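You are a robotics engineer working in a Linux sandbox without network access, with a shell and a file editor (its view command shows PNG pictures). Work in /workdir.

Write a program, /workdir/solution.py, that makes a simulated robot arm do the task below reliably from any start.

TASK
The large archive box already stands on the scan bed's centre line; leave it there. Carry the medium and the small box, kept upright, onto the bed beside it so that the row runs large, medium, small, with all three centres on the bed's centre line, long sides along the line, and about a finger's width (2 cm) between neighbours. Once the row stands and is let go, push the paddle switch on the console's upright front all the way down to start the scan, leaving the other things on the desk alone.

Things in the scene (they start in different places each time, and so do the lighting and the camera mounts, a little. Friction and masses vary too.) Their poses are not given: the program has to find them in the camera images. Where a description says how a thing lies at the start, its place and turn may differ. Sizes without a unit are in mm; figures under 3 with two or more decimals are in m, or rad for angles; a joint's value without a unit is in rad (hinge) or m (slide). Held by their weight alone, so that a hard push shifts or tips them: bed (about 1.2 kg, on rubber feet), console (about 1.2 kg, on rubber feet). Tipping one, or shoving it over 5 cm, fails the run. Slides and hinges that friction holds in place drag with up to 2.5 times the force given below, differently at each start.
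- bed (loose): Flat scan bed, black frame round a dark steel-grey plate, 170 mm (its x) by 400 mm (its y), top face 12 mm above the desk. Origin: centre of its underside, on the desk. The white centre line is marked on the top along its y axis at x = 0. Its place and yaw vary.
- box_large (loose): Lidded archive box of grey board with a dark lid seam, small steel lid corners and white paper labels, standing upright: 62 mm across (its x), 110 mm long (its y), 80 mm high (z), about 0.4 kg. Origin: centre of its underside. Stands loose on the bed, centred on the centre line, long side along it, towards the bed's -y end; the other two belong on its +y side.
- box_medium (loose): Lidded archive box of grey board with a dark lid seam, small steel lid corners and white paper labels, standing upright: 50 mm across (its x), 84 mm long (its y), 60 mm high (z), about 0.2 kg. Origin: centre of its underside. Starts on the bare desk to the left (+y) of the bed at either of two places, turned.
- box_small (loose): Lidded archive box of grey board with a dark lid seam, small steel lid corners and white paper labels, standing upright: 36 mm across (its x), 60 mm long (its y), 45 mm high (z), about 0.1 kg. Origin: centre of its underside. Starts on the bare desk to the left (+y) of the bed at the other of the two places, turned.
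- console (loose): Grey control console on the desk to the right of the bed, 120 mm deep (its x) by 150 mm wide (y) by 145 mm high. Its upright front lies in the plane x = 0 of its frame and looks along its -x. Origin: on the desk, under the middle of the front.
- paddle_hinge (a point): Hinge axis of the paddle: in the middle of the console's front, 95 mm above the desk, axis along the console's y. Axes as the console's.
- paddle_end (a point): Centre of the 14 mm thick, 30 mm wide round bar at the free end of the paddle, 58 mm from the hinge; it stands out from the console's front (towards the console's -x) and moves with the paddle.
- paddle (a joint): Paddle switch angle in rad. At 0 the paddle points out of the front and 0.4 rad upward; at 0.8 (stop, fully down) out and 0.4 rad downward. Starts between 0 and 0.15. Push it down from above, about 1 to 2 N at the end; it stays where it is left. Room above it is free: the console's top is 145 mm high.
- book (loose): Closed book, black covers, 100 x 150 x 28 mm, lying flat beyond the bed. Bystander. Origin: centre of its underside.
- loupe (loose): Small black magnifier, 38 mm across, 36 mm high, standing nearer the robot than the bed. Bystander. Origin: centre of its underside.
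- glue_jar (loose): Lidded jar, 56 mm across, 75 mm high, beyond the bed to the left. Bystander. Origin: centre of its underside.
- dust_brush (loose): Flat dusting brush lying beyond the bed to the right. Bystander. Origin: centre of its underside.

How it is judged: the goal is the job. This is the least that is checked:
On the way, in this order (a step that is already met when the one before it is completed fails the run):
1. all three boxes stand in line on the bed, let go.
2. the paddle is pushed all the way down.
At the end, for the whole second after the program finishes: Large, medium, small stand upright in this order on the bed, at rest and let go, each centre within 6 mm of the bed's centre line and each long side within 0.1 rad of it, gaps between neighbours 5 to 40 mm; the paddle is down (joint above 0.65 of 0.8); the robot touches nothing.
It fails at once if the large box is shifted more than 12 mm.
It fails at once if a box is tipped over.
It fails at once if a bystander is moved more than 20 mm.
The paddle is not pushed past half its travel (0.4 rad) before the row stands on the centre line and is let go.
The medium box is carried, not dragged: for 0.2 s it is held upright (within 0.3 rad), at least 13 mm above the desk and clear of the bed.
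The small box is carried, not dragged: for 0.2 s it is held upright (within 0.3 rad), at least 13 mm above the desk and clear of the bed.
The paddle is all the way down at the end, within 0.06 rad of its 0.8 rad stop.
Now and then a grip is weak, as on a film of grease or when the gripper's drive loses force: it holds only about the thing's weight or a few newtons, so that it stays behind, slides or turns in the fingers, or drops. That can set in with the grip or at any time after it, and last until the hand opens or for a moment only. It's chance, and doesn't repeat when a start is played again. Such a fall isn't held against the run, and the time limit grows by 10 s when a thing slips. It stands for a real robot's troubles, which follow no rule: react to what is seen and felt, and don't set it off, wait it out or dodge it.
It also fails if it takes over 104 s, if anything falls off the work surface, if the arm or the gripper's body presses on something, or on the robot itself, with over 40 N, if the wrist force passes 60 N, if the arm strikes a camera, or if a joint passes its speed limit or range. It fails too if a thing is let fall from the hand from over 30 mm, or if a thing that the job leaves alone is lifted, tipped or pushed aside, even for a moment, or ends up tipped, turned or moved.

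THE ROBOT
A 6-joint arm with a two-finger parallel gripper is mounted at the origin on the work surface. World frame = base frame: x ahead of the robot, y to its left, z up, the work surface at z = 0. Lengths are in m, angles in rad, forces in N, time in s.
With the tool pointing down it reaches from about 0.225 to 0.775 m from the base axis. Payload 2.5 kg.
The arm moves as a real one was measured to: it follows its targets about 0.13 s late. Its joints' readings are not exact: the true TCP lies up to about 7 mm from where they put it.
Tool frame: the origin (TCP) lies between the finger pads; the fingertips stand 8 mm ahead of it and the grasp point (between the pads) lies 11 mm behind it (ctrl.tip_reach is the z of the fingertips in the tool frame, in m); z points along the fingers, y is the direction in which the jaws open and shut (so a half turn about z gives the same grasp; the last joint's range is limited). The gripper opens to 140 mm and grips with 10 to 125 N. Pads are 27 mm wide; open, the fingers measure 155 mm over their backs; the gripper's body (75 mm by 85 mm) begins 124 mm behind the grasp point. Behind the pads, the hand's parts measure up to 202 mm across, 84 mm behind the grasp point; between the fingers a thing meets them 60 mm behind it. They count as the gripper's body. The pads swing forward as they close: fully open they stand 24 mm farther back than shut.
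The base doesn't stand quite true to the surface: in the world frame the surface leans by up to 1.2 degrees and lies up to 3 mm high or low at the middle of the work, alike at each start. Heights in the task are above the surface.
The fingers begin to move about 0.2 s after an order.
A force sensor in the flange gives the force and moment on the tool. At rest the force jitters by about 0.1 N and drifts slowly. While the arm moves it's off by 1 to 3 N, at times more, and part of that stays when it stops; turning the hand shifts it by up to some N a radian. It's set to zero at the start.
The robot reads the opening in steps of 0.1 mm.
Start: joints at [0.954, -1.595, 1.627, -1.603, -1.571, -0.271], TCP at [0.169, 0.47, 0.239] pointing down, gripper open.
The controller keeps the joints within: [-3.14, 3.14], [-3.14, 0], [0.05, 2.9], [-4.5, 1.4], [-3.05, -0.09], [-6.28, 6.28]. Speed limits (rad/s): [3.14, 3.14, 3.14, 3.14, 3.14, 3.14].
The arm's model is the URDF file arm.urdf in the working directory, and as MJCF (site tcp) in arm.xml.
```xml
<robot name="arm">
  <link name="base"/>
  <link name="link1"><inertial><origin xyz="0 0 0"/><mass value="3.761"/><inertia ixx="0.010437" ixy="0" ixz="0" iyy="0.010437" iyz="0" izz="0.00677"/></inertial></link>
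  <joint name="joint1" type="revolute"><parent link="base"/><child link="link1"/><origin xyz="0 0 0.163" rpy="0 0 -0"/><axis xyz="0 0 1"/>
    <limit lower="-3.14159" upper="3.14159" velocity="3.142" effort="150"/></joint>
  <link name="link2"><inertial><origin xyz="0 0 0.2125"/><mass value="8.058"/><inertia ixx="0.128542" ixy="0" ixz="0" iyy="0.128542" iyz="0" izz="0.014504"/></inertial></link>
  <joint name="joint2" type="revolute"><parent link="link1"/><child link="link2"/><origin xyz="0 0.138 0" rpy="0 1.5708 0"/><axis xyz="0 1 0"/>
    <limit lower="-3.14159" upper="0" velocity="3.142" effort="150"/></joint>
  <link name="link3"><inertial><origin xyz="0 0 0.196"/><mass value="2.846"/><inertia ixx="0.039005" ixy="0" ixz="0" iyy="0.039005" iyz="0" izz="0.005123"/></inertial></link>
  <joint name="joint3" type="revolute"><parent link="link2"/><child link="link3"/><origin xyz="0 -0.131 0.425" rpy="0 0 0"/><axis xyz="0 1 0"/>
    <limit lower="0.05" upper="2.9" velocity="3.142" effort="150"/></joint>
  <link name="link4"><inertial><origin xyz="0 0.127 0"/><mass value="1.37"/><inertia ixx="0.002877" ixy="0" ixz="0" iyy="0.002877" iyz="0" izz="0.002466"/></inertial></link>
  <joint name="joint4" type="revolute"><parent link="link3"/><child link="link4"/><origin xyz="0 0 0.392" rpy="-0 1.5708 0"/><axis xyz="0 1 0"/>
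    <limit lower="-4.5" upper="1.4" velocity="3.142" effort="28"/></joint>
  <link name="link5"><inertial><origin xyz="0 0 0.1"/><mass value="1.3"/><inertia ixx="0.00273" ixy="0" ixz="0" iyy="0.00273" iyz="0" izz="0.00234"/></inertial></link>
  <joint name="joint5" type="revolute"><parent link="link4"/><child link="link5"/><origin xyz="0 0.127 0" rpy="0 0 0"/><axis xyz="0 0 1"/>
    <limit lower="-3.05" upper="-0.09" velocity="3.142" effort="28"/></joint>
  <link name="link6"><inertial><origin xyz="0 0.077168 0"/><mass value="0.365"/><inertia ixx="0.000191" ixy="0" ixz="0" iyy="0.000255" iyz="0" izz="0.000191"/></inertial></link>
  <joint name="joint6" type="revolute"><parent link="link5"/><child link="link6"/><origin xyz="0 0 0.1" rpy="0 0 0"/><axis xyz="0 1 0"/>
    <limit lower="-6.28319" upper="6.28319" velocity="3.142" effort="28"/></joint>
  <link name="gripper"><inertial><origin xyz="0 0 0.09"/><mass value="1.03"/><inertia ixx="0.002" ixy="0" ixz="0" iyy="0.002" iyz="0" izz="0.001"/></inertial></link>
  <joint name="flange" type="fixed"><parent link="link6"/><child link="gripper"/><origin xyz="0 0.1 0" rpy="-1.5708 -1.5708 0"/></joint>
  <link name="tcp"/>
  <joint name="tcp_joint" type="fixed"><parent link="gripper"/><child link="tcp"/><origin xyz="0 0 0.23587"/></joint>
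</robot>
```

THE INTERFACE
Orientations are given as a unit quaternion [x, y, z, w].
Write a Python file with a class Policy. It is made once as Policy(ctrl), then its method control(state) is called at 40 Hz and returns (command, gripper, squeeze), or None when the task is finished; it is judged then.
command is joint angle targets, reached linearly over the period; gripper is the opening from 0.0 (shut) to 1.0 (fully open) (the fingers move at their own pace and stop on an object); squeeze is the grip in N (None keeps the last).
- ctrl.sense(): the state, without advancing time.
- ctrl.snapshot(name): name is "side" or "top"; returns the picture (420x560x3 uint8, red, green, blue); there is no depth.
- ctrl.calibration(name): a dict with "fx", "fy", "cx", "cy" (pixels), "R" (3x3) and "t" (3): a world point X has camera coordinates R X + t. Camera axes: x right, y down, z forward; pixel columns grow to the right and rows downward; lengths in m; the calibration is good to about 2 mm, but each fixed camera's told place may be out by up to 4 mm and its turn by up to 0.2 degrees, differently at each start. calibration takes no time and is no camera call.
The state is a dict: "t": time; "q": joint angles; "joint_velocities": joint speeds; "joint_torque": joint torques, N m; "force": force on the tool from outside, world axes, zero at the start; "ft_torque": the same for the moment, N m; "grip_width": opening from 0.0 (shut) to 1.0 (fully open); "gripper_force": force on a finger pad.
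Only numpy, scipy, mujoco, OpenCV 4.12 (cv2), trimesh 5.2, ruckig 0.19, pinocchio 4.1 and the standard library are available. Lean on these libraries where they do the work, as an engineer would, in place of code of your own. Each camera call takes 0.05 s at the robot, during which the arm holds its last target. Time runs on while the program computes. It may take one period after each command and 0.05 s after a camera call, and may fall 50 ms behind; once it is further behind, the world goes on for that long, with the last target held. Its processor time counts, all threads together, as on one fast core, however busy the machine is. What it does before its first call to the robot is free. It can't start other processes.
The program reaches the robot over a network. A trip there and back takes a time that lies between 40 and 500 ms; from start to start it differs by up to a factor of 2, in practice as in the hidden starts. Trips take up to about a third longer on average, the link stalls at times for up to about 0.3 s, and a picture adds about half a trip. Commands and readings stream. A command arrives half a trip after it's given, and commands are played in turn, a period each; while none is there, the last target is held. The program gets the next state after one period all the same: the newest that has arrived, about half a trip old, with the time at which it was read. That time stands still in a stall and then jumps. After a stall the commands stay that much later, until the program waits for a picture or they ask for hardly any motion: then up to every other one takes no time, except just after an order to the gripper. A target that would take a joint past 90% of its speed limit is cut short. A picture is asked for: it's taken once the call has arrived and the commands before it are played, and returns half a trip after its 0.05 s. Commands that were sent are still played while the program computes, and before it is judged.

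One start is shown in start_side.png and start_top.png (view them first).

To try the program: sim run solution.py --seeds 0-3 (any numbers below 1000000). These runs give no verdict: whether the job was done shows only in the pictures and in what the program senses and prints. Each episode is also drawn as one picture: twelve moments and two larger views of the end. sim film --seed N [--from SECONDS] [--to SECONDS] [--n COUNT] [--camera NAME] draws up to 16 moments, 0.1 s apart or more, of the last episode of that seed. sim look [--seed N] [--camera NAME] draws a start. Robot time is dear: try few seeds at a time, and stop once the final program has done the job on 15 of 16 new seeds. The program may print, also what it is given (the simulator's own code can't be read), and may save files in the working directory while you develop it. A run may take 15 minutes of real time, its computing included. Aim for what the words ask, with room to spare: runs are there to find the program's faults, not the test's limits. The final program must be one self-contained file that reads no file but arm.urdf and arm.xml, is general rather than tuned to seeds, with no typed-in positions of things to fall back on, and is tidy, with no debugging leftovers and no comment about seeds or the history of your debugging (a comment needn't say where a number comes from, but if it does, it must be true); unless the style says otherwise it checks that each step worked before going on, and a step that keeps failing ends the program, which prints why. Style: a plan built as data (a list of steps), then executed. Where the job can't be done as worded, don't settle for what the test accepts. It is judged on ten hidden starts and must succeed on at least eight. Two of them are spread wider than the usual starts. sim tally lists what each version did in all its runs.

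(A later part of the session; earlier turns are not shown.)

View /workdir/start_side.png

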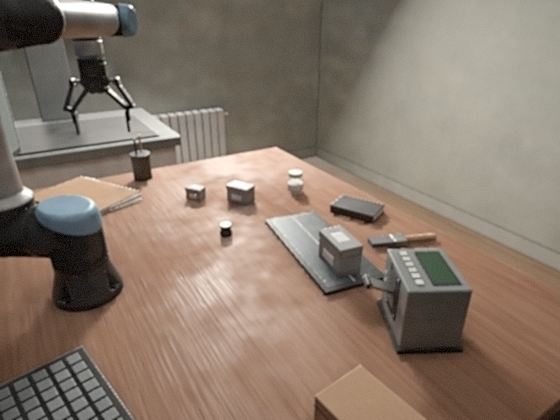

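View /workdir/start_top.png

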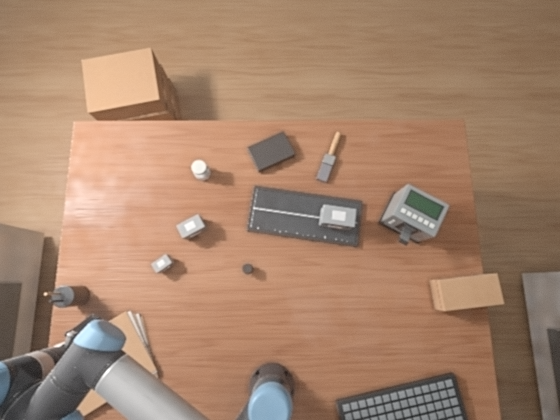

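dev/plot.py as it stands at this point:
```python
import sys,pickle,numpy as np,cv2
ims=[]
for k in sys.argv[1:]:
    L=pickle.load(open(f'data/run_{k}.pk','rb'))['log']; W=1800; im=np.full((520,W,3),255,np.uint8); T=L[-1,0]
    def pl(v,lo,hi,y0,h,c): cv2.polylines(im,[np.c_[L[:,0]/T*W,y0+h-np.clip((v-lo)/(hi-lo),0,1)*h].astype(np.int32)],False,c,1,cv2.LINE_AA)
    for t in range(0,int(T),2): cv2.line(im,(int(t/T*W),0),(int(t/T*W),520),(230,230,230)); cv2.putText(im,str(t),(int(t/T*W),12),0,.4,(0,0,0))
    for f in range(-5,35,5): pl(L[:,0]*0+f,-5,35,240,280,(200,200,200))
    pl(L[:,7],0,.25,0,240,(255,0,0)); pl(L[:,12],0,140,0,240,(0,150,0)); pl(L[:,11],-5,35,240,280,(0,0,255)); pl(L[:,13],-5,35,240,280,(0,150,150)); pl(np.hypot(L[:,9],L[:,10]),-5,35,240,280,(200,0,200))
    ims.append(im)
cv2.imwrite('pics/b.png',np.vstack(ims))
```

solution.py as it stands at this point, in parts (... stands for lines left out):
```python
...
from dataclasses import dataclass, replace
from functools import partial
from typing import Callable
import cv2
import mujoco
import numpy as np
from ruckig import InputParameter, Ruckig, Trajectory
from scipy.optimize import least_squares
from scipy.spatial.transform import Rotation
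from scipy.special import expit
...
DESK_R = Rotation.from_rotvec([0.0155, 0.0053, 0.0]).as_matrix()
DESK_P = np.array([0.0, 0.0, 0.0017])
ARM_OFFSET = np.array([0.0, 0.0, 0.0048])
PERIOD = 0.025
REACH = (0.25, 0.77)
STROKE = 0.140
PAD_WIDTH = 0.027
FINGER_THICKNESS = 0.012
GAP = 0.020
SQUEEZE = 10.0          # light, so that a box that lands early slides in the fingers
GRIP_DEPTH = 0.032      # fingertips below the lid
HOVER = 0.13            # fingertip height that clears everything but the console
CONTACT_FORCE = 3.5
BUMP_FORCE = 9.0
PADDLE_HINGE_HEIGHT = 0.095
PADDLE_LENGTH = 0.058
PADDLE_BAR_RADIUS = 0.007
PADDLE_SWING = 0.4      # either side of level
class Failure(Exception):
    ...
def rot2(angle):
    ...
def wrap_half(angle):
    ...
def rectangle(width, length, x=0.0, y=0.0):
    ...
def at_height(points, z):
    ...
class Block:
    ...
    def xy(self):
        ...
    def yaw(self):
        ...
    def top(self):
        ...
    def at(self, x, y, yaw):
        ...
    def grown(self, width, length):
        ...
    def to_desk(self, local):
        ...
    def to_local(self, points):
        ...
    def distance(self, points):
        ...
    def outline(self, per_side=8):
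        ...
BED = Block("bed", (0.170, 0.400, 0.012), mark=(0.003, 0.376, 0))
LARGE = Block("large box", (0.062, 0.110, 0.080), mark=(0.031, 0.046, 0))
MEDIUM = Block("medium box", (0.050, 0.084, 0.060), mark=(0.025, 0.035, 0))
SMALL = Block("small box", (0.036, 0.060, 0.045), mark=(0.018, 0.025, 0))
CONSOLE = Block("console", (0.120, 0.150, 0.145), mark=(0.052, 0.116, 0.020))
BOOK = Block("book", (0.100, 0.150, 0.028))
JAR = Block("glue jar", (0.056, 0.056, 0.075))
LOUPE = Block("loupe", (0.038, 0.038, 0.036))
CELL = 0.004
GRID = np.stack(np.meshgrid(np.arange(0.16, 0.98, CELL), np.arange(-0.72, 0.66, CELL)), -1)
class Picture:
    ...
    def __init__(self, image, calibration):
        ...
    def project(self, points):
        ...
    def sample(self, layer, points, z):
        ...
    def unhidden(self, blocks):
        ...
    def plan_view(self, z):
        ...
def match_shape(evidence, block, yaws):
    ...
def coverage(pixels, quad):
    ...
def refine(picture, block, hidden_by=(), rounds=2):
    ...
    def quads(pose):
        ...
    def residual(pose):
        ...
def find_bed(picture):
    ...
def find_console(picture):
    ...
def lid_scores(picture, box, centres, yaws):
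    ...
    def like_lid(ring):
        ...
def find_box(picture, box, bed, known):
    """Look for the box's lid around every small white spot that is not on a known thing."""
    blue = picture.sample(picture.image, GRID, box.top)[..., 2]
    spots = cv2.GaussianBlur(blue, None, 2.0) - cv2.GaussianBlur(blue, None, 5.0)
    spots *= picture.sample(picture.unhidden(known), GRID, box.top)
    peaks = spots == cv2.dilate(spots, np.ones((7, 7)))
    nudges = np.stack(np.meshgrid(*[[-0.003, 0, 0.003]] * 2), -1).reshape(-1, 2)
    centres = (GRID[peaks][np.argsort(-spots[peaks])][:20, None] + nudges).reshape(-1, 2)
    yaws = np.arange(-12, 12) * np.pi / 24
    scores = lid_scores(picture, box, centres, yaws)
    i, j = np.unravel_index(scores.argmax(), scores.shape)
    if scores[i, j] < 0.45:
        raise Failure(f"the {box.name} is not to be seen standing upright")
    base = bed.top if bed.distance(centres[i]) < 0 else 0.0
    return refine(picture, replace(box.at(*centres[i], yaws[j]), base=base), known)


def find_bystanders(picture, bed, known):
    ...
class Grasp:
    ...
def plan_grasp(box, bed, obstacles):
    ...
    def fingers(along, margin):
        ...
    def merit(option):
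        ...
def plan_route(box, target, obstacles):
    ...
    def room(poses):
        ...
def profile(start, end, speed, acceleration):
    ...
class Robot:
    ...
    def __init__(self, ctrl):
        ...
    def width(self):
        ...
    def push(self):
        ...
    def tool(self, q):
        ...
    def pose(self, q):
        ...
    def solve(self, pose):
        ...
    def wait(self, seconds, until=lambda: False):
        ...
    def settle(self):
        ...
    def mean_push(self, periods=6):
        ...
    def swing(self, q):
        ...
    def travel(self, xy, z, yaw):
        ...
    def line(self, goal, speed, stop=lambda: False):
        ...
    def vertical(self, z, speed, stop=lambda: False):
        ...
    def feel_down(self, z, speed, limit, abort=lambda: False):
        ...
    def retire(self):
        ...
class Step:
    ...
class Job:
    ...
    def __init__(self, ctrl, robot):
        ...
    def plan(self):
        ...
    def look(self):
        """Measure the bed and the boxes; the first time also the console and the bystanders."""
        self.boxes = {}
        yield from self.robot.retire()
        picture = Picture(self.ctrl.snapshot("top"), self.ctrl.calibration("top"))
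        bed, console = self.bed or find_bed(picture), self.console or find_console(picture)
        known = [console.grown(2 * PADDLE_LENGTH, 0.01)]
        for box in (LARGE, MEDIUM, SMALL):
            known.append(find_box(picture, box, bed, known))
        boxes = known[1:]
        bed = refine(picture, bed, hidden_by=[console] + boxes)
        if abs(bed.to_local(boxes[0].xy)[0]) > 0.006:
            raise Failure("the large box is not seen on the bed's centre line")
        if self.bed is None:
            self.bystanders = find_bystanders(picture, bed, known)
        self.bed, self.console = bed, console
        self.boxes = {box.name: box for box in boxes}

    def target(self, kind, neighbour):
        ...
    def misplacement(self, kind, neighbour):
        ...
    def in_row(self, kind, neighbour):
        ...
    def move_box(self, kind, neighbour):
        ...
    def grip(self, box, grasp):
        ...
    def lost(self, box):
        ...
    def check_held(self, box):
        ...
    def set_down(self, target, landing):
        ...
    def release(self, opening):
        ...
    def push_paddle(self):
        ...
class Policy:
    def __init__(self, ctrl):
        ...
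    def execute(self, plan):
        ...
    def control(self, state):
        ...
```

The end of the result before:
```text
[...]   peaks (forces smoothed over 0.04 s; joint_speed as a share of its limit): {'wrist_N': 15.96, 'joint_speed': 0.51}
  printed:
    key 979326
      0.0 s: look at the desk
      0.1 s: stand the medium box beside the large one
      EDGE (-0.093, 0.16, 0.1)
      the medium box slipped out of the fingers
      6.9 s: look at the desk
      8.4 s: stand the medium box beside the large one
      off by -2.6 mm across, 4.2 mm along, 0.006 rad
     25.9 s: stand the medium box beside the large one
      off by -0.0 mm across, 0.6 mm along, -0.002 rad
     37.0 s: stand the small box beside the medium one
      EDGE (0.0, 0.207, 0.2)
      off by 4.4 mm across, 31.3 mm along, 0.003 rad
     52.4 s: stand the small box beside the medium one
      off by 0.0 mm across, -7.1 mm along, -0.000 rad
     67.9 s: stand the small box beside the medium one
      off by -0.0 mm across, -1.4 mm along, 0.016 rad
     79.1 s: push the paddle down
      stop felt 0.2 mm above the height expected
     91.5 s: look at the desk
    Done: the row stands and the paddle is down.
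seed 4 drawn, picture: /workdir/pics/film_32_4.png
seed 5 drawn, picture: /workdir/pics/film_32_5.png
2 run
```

```bash
cd /workdir; python dev/plot.py 935932 979326; python - <<'E'
import pickle,cv2,numpy as np
o=[]
for k,idx in((935932,(3,4,-1)),(979326,(3,4,5))):
    P=pickle.load(open(f'data/run_{k}.pk','rb'))['pics']; print([(p[0],round(p[1],1)) for p in P])
    o.append(np.hstack([cv2.resize((P[i][2][170:270,215:335] if P[i][0]=='top' else P[i][2][180:280,240:360])[...,::-1],None,fx=5,fy=5,interpolation=cv2.INTER_CUBIC) for i in idx]))
cv2.imwrite('pics/a.png',np.vstack(o))
E
```

View /workdir/pics/a.png

View /workdir/pics/b.png

```text
[('top', 0.6), ('top', 8.9), ('top', 25.2), ('top', 36.5), ('top', 52.9), ('top', 53.9), ('top', 54.9), ('top', 55.9), ('top', 57.0), ('top', 58.0), ('top', 59.0), ('side', 59.9)]
[('top', 0.8), ('top', 9.0), ('top', 26.4), ('top', 37.5), ('top', 52.8), ('top', 68.4), ('top', 79.6), ('top', 93.8), ('side', 94.4)]
```

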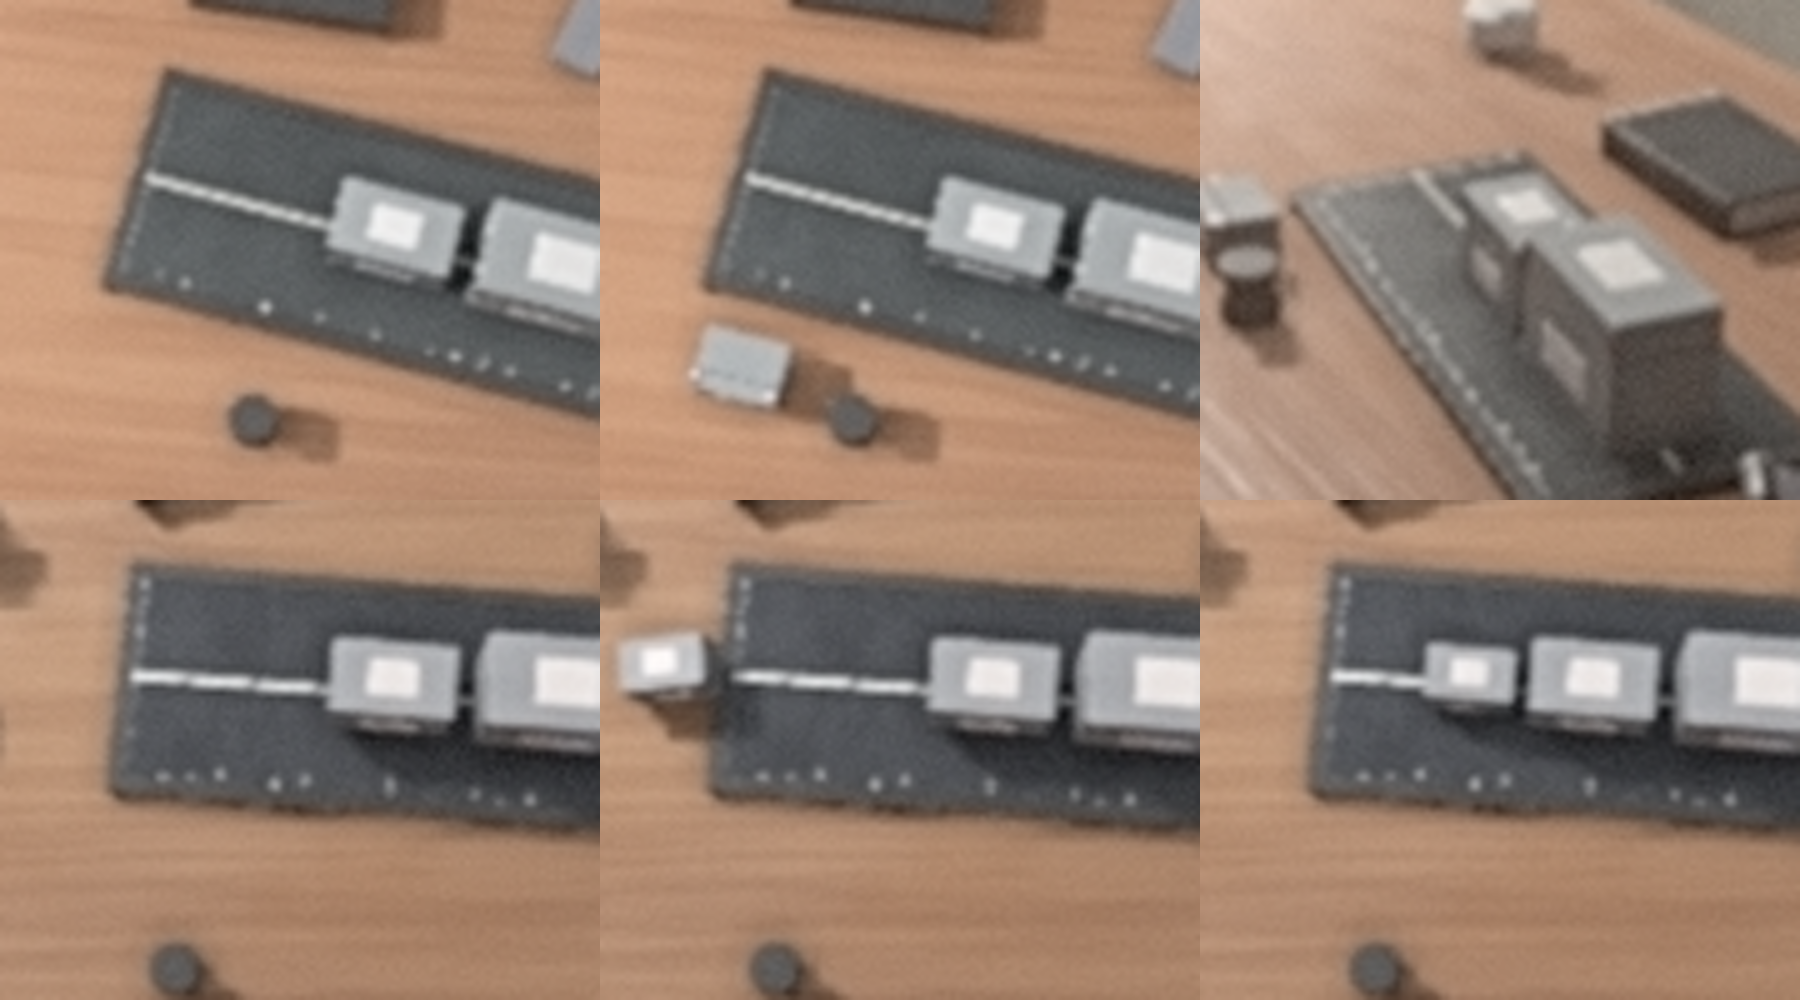

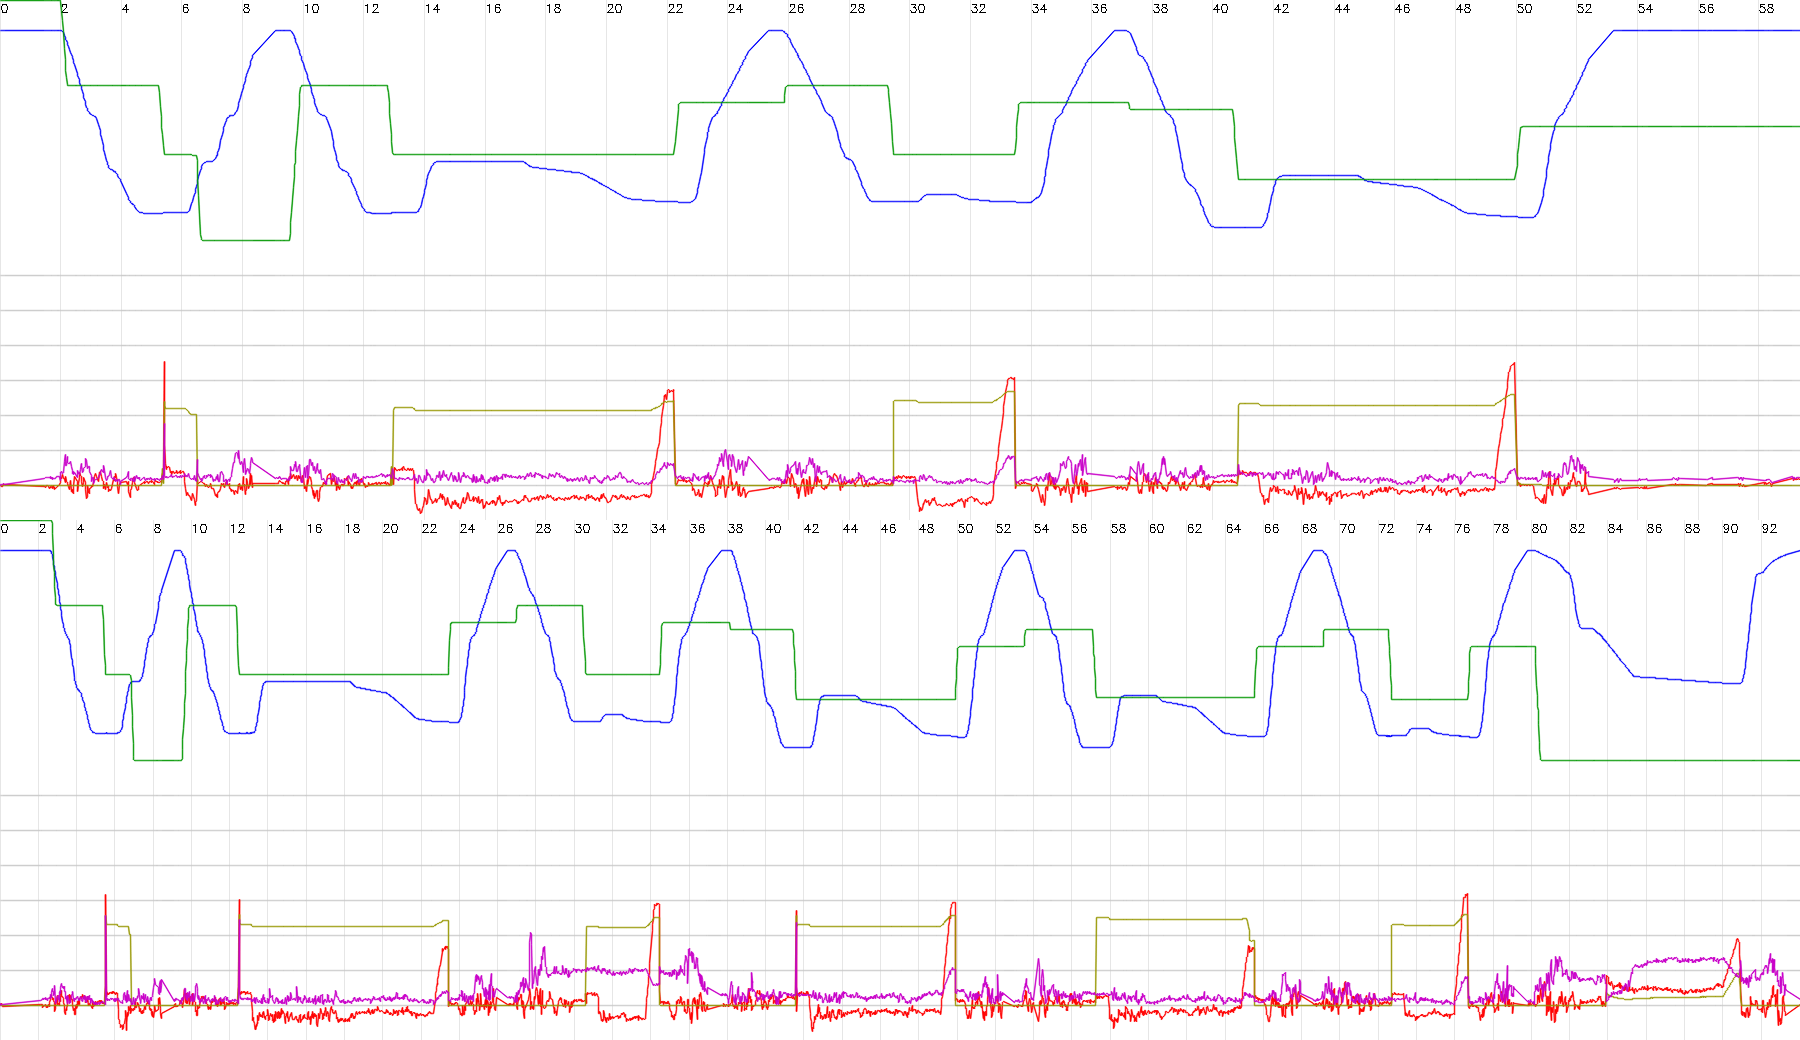

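```bash
cd /workdir; cat > dev/side.py <<'E'
exec(open('dev/tv.py').read().split('out=[]')[0])
import glob
o=[]
for f in sorted(glob.glob('data/run_*.pk')):
    r=pickle.load(open(f,'rb'))
    if not r['pics'] or '935932' in f: continue
    d=dict(cal=r['cal'],img=dict(top=[r['pics'][0][2]])); c=C(d); j=Job(c,Robot(c)); list(j.look()); b0=j.bed; L0=j.boxes[LARGE.name]; c0=j.console
    d['img']['top']=[r['pics'][-2][2]]; list(j.look()); B=list(j.boxes.values()); T=Picture(d['img']['top'][0],r['cal']['top'])
    print(f,'top x',[round(j.bed.to_local(b.xy)[0]*1e3,1) for b in B],'moved bed/large/console',[round(np.linalg.norm(a.xy-b.xy)*1e3,1) for a,b in((b0,j.bed),(L0,B[0]),(c0,refine(T,c0)))])
    S=Picture(r['pics'][-1][2],r['cal']['side']); con=refine(S,j.console,rounds=4); H=[con]
    for b in B: H.append(refine(S,b,H,rounds=4))
    bed=refine(S,j.bed,H,rounds=4); print('     side x',[round(bed.to_local(b.xy)[0]*1e3,1) for b in H[1:]])
    im=cv2.resize(r['pics'][-1][2][...,::-1],None,fx=6,fy=6,interpolation=cv2.INTER_CUBIC); im=cv2.convertScaleAbs(im,alpha=130/im[1200:,1500:].mean())
    for a,col in((.4,(0,255,0)),(.3,(0,0,255))):
        P=np.array([np.r_[con.to_desk([-.06-.058*np.cos(a),y]),.095-.058*np.sin(a)] for y in(-.015,.015)]); uv=(S.project(P)*6+2.5).astype(int)
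        cv2.line(im,tuple(uv[0].tolist()),tuple(uv[1].tolist()),col,1)
    u,v=uv[0]; o.append(im[v-180:v+140,u-140:u+200])
cv2.imwrite('pics/a.png',np.hstack(o))
E
python dev/side.py | sed 's/np.float64//g'
```

View /workdir/pics/a.png

```text
data/run_31699.pk top x [(0.8), (0.1), (0.3)] moved bed/large/console [(0.7), (0.5), (0.1)]
     side x [(-1.6), (-0.9), (0.7)]
data/run_5164.pk top x [(1.5), (1.0), (-0.9)] moved bed/large/console [(0.3), (0.1), (0.1)]
     side x [(-3.8), (-2.5), (-2.1)]
data/run_979326.pk top x [(2.0), (0.2), (-0.1)] moved bed/large/console [(0.6), (0.0), (0.3)]
     side x [(0.6), (-1.5), (-0.9)]
data/run_983070.pk top x [(0.7), (1.3), (0.1)] moved bed/large/console [(0.5), (0.1), (0.0)]
     side x [(1.6), (3.6), (3.2)]
data/run_984608.pk top x [(1.7), (0.9), (-0.0)] moved bed/large/console [(0.2), (0.2), (0.1)]
     side x [(-3.1), (-3.7), (-2.8)]
```

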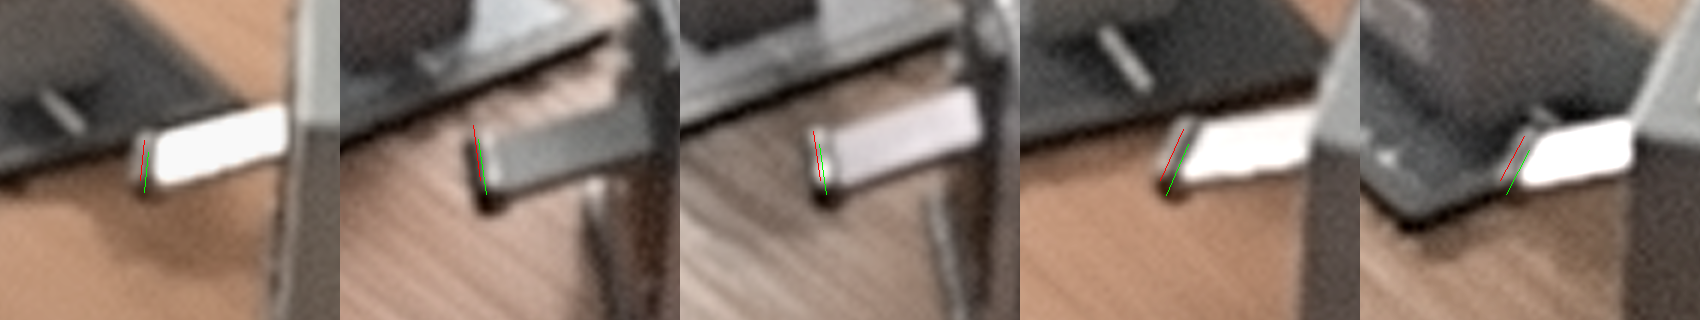

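```bash
cd /workdir; python - <<'E'
s=open('solution.py').read()
def rep(a,b):
    global s
    assert s.count(a)==1,a
    s=s.replace(a,b)
rep("""        if abs(bed.to_local(boxes[0].xy)[0]) > 0.006:
            raise Failure("the large box is not seen on the bed's centre line")
""","""        # The large box stands on the centre line, and so gives a second measure of it.
        across = bed.to_local(boxes[0].xy)[0]
        if abs(across) > 0.006:
            raise Failure("the large box is not seen on the bed's centre line")
        bed = bed.at(*bed.to_desk([across / 2, 0.0]), bed.yaw)
""")
open('solution.py','w').write(s)
E
mkdir -p data/look; time for i in $(seq 1000 1079); do f=$(sim look --seed $i --camera top | sed 's/picture: //'); mv $f data/look/$i.png; done; python -c "
import cv2;print(cv2.imread('data/look/1000.png').shape)"
```

```text
(420, 560, 3)

real	4m2.295s
user	0m4.127s
sys	0m1.447s
```

```bash
cd /workdir; cat > dev/stress.py <<'E'
src=open('solution.py').read()
src=src.replace("    if scores[i, j] < 0.45:","    far=np.linalg.norm(centres-centres[i],axis=1)>.03; LOG.append((scores[i,j],scores[far].max()))\n    if scores[i, j] < 0.45:")
LOG=[]; exec(src)
import pickle,sys
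from multiprocessing import Pool
exec('class C:'+open('dev/tv.py').read().split('out=[]')[0].split('class C:')[1])
cal=pickle.load(open('data/s13.pkl','rb'))['cal']
def one(a):
    i,g=a; LOG.clear()
    im=cv2.imread(f'data/look/{i}.png')[...,::-1]; im=np.clip(im*g,0,255).astype(np.uint8)
    c=C(dict(cal=cal,img=dict(top=[im]))); j=Job(c,Robot(c)); msg=''
    try:
        list(j.look()); B=dict(j.boxes)
        pad=j.console.to_desk([-.118,0]); msg='pad-large %.3f r %.2f'%(B[LARGE.name].distance(pad),np.linalg.norm(pad))
        for k,n in((MEDIUM,LARGE),(SMALL,MEDIUM)):
            box=j.boxes[k.name]; tg=j.target(k,n); box=box.at(*box.xy, tg.yaw + wrap_half(box.yaw - tg.yaw))
            ob=[b for b in j.boxes.values() if b.name!=k.name]+j.bystanders+[j.console]
            gr=plan_grasp(box,j.bed,ob); r=plan_route(box,tg,ob); j.boxes[k.name]=tg
            msg+=' | %.3f %.0f %s'%(gr.along,(gr.opening-k.size[0])*500,r and len(r))
        p=Picture(im,cal['top']); o=im[...,::-1].copy()
        for b in [j.bed,j.console,*B.values(),*j.bystanders]: cv2.polylines(o,[np.round(p.project(at_height(b.outline(1),b.top))*16).astype(np.int32)],True,(0,255,0),1,cv2.LINE_AA,4)
        u,v=p.project(np.r_[B[SMALL.name].xy,.05]).astype(int); lid=im[v-2:v+3,u-2:u+3].mean()
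    except Failure as e: msg='FAIL '+str(e); o=im[...,::-1]
    return i,np.round(np.ravel(LOG),2),msg,o
if __name__=='__main__':
  for g in map(float,sys.argv[1:]):
    R=Pool(4).map(one,[(i,g) for i in range(1000,1080)])
    S=np.array([r[1] for r in R if len(r[1])==6]); print('gain',g,'min best',S[:,::2].min(0),'max 2nd',S[:,1::2].max(0))
    for i,s,m,_ in R:
        if 'FAIL' in m or 'None' in m or s[::2].min()<.7 or (g==1 and (m.count('0.000 20')<2 or float(m.split()[1])<.07)): print(i,s,m)
    if g==1:
        for h in range(2): cv2.imwrite(f'pics/st{h}.png',np.vstack([np.hstack([R[h*40+r*5+c][3][100:310,120:490] for c in range(5)]) for r in range(8)]))
E
OMP_NUM_THREADS=1 python dev/stress.py 1 0.65 1.2
```

View /workdir/pics/st0.png

```text
gain 1.0 min best [0.6  0.76 0.72] max 2nd [0.44 0.49 0.64]
1007 [0.6  0.26 0.88 0.29 0.86 0.37] pad-large 0.180 r 0.50 | 0.000 20 1 | 0.000 20 1
1009 [0.42 0.18] FAIL the large box is not to be seen standing upright
1013 [0.66 0.25 0.9  0.27 0.93 0.49] pad-large 0.160 r 0.62 | 0.000 20 2 | 0.000 20 1
1022 [0.9  0.23 0.93 0.26 0.89 0.45] pad-large 0.169 r 0.67 | 0.000 20 1 | 0.012 20 1
1031 [0.86 0.32 0.88 0.28 0.86 0.36] pad-large 0.195 r 0.60 | -0.012 20 1 | 0.000 20 1
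1045 [0.68 0.25 0.94 0.45 0.95 0.64] pad-large 0.189 r 0.60 | 0.000 20 None | 0.000 20 1
1050 [0.65 0.23 0.91 0.25 0.9  0.3 ] pad-large 0.184 r 0.58 | 0.000 20 1 | 0.000 20 1
1051 [0.65 0.2  0.96 0.18 0.98 0.32] pad-large 0.149 r 0.59 | 0.000 20 2 | 0.000 20 1
1062 [0.81 0.18 0.95 0.25 0.97 0.35] pad-large 0.113 r 0.55 | 0.000 20 None | 0.000 20 1
1065 [0.93 0.36 0.95 0.27 0.95 0.38] pad-large 0.219 r 0.44 | 0.000 16 1 | 0.000 20 1
1066 [0.87 0.23 0.82 0.19 0.95 0.38] pad-large 0.168 r 0.49 | 0.000 20 1 | 0.000 16 1
1071 [0.69 0.21 0.92 0.39 0.81 0.34] pad-large 0.170 r 0.54 | 0.000 20 1 | 0.000 20 1
1073 [0.77 0.21 0.98 0.23 0.96 0.36] pad-large 0.166 r 0.54 | 0.000 9 1 | 0.000 20 1
gain 0.65 min best [0.6  0.76 0.71] max 2nd [0.43 0.49 0.64]
1007 [0.6  0.26 0.88 0.29 0.86 0.37] pad-large 0.180 r 0.50 | 0.000 20 1 | 0.000 20 1
1009 [0.42 0.18] FAIL the large box is not to be seen standing upright
1013 [0.67 0.25 0.9  0.27 0.93 0.51] pad-large 0.160 r 0.62 | 0.000 20 2 | 0.000 20 1
1018 [0.66 0.21 0.81 0.22 0.93 0.29] pad-large 0.192 r 0.59 | 0.000 20 1 | 0.000 20 1
1045 [0.68 0.25 0.94 0.45 0.95 0.64] pad-large 0.189 r 0.60 | 0.000 20 None | 0.000 20 1
1050 [0.65 0.23 0.91 0.25 0.9  0.29] pad-large 0.184 r 0.58 | 0.000 20 1 | 0.000 20 1
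1051 [0.6  0.2  0.96 0.19 0.98 0.31] pad-large 0.149 r 0.59 | 0.000 20 2 | 0.000 20 1
1062 [0.81 0.15 0.95 0.24 0.97 0.34] pad-large 0.113 r 0.55 | 0.000 20 None | 0.000 20 1
1071 [0.69 0.21 0.92 0.38 0.8  0.34] pad-large 0.170 r 0.54 | 0.000 20 1 | 0.000 20 1
gain 1.2 min best [0.61 0.47 0.29] max 2nd [0.36 0.41 0.48]
1000 [0.43 0.17] FAIL the large box is not to be seen standing upright
1002 [0.83 0.17 0.23 0.22] FAIL the medium box is not to be seen standing upright
1003 [0.44 0.17] FAIL the large box is not to be seen standing upright
1004 [0.72 0.26 0.37 0.26] FAIL the medium box is not to be seen standing upright
1005 [0.65 0.31 0.23 0.17] FAIL the medium box is not to be seen standing upright
1006 [0.32 0.27] FAIL the large box is not to be seen standing upright
1007 [0.36 0.32] FAIL the large box is not to be seen standing upright
1008 [0.71 0.37 0.37 0.18] FAIL the medium box is not to be seen standing upright
1009 [0.33 0.32] FAIL the large box is not to be seen standing upright
1010 [0.96 0.36 0.32 0.22] FAIL the medium box is not to be seen standing upright
1011 [0.31 0.2 ] FAIL the large box is not to be seen standing upright
1012 [0.27 0.19] FAIL the large box is not to be seen standing upright
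1013 [0.66 0.25 0.33 0.27] FAIL the medium box is not to be seen standing upright
1014 [0.83 0.22 0.3  0.21] FAIL the medium box is not to be seen standing upright
1015 [0.86 0.23 0.32 0.27] FAIL the medium box is not to be seen standing upright
1017 [0.65 0.22 0.26 0.24] FAIL the medium box is not to be seen standing upright
1018 [0.67 0.26 0.32 0.22] FAIL the medium box is not to be seen standing upright
1019 [0.34 0.31] FAIL the large box is not to be seen standing upright
1020 [0.86 0.26 0.91 0.31 0.33 0.31] FAIL the small box is not to be seen standing upright
1021 [0.35 0.22] FAIL the large box is not to be seen standing upright
1022 [0.9  0.31 0.32 0.26] FAIL the medium box is not to be seen standing upright
1023 [0.51 0.3  0.35 0.26] FAIL the medium box is not to be seen standing upright
1024 [0.42 0.3 ] FAIL the large box is not to be seen standing upright
1025 [0.82 0.27 0.48 0.41 0.72 0.34] pad-large 0.158 r 0.60 | 0.000 20 2 | 0.000 20 1
1026 [0.38 0.25] FAIL the large box is not to be seen standing upright
1028 [0.36 0.32] FAIL the large box is not to be seen standing upright
1030 [0.6  0.21 0.35 0.22] FAIL the medium box is not to be seen standing upright
1031 [0.76 0.3  0.47 0.22 0.75 0.29] pad-large 0.195 r 0.60 | -0.012 20 1 | 0.000 20 1
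1032 [0.39 0.27] FAIL the large box is not to be seen standing upright
1033 [0.78 0.2  0.9  0.23 0.49 0.33] pad-large 0.212 r 0.55 | 0.000 20 2 | 0.000 20 1
1034 [0.78 0.24 0.23 0.18] FAIL the medium box is not to be seen standing upright
1035 [0.68 0.26 0.22 0.15] FAIL the medium box is not to be seen standing upright
1036 [0.69 0.29 0.32 0.2 ] FAIL the medium box is not to be seen standing upright
1037 [0.29 0.29] FAIL the large box is not to be seen standing upright
1038 [0.81 0.23 0.26 0.21] FAIL the medium box is not to be seen standing upright
1039 [0.3  0.28] FAIL the large box is not to be seen standing upright
1040 [0.8  0.41 0.33 0.19] FAIL the medium box is not to be seen standing upright
1041 [0.81 0.24 0.27 0.22] FAIL the medium box is not to be seen standing upright
1042 [0.98 0.48 0.31 0.25] FAIL the medium box is not to be seen standing upright
1043 [0.72 0.2  0.61 0.24 0.69 0.44] pad-large 0.190 r 0.50 | 0.000 20 1 | 0.000 20 1
1044 [0.37 0.35] FAIL the large box is not to be seen standing upright
1045 [0.34 0.33] FAIL the large box is not to be seen standing upright
1046 [0.93 0.33 0.33 0.27] FAIL the medium box is not to be seen standing upright
1048 [0.33 0.32] FAIL the large box is not to be seen standing upright
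1049 [0.79 0.25 0.21 0.21] FAIL the medium box is not to be seen standing upright
1050 [0.61 0.33 0.88 0.31 0.59 0.39] pad-large 0.184 r 0.58 | 0.000 20 1 | 0.000 20 1
1051 [0.42 0.33] FAIL the large box is not to be seen standing upright
1052 [0.74 0.2  0.34 0.18] FAIL the medium box is not to be seen standing upright
1053 [0.78 0.31 0.78 0.34 0.44 0.37] FAIL the small box is not to be seen standing upright
1054 [0.42 0.35] FAIL the large box is not to be seen standing upright
1055 [0.43 0.25] FAIL the large box is not to be seen standing upright
1056 [0.31 0.21] FAIL the large box is not to be seen standing upright
1058 [0.42 0.28] FAIL the large box is not to be seen standing upright
1059 [0.78 0.33 0.62 0.28 0.34 0.32] FAIL the small box is not to be seen standing upright
1061 [0.95 0.24 0.37 0.25] FAIL the medium box is not to be seen standing upright
1062 [0.56 0.18 0.23 0.16] FAIL the medium box is not to be seen standing upright
1063 [0.94 0.21 0.52 0.28 0.3  0.25] FAIL the small box is not to be seen standing upright
1064 [0.93 0.3  0.53 0.33 0.8  0.43] pad-large 0.151 r 0.61 | 0.000 20 1 | 0.000 20 1
1065 [0.93 0.36 0.74 0.27 0.29 0.26] FAIL the small box is not to be seen standing upright
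1066 [0.57 0.32 0.29 0.18] FAIL the medium box is not to be seen standing upright
1067 [0.79 0.26 0.37 0.28] FAIL the medium box is not to be seen standing upright
1069 [0.82 0.28 0.3  0.23] FAIL the medium box is not to be seen standing upright
1070 [0.73 0.3  0.25 0.22] FAIL the medium box is not to be seen standing upright
1071 [0.21 0.19] FAIL the large box is not to be seen standing upright
1072 [0.79 0.28 0.28 0.19] FAIL the medium box is not to be seen standing upright
1073 [0.89 0.24 0.23 0.2 ] FAIL the medium box is not to be seen standing upright
1074 [0.91 0.14 0.37 0.18] FAIL the medium box is not to be seen standing upright
1075 [0.57 0.3  0.21 0.2 ] FAIL the medium box is not to be seen standing upright
1076 [0.76 0.16 0.25 0.18] FAIL the medium box is not to be seen standing upright
1077 [0.87 0.29 0.32 0.3 ] FAIL the medium box is not to be seen standing upright
1078 [0.35 0.15] FAIL the large box is not to be seen standing upright
1079 [0.37 0.27] FAIL the large box is not to be seen standing upright
```

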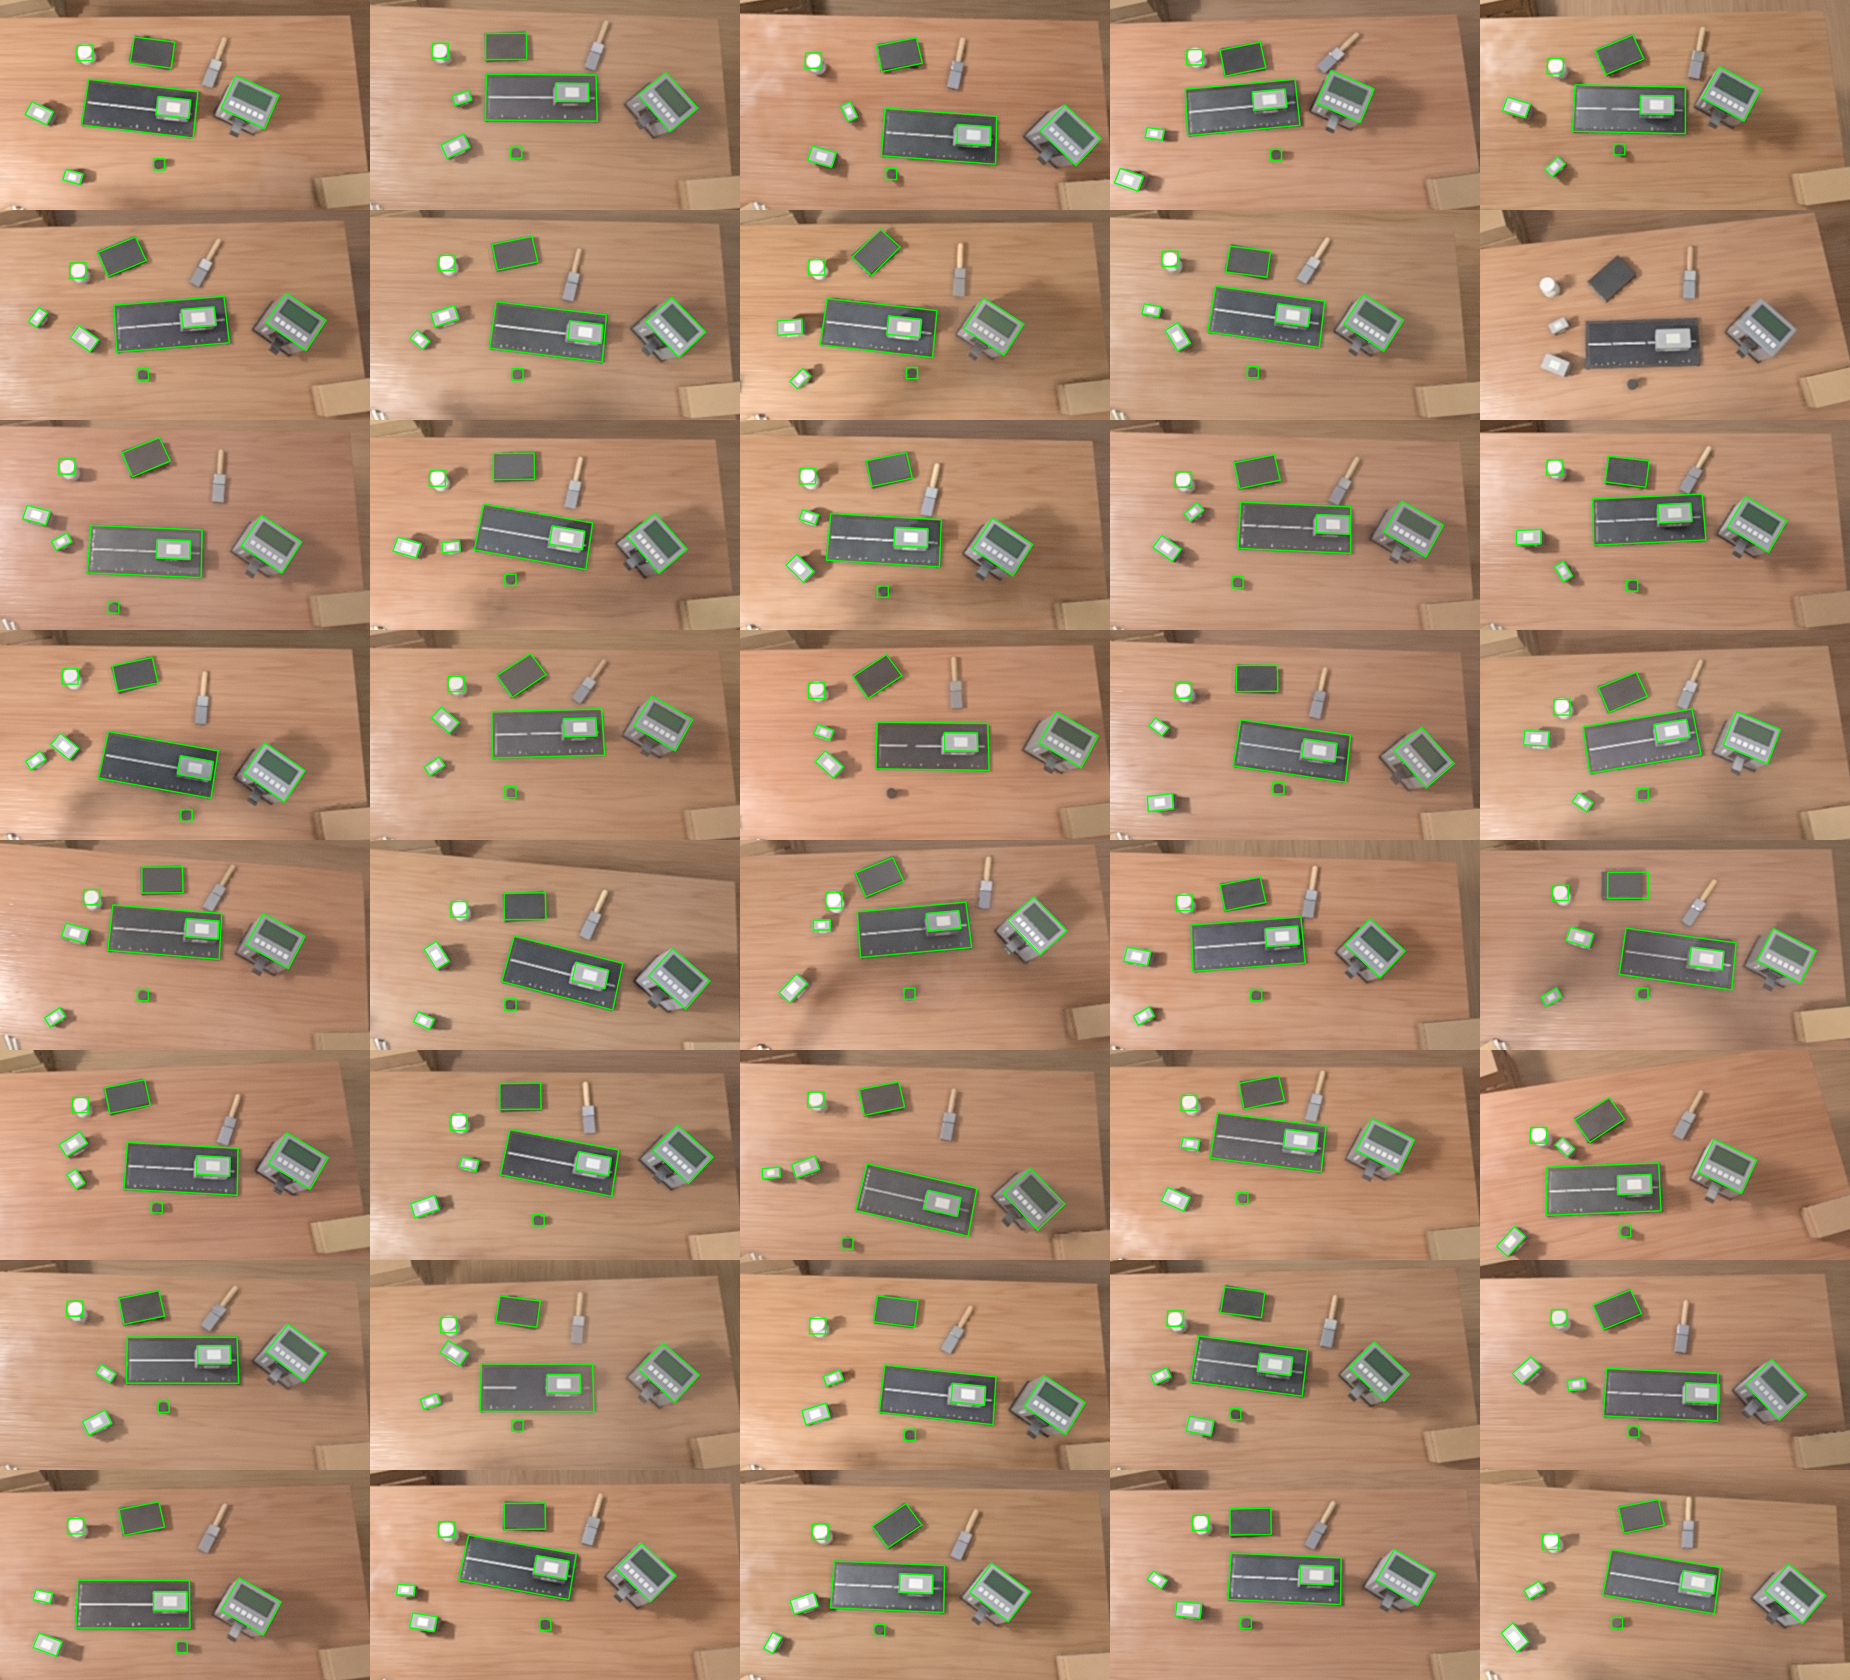

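```bash
cd /workdir; python - <<'E'
import cv2,numpy as np
o=[cv2.resize(cv2.imread(f'data/look/{i}.png')[120:300,120:390],None,fx=2.3,fy=2.3,interpolation=cv2.INTER_CUBIC) for i in(1009,1045,1062,1073,1065,1066)]
cv2.imwrite('pics/a.png',np.vstack([np.hstack(o[:3]),np.hstack(o[3:])]))
E
```

View /workdir/pics/a.png

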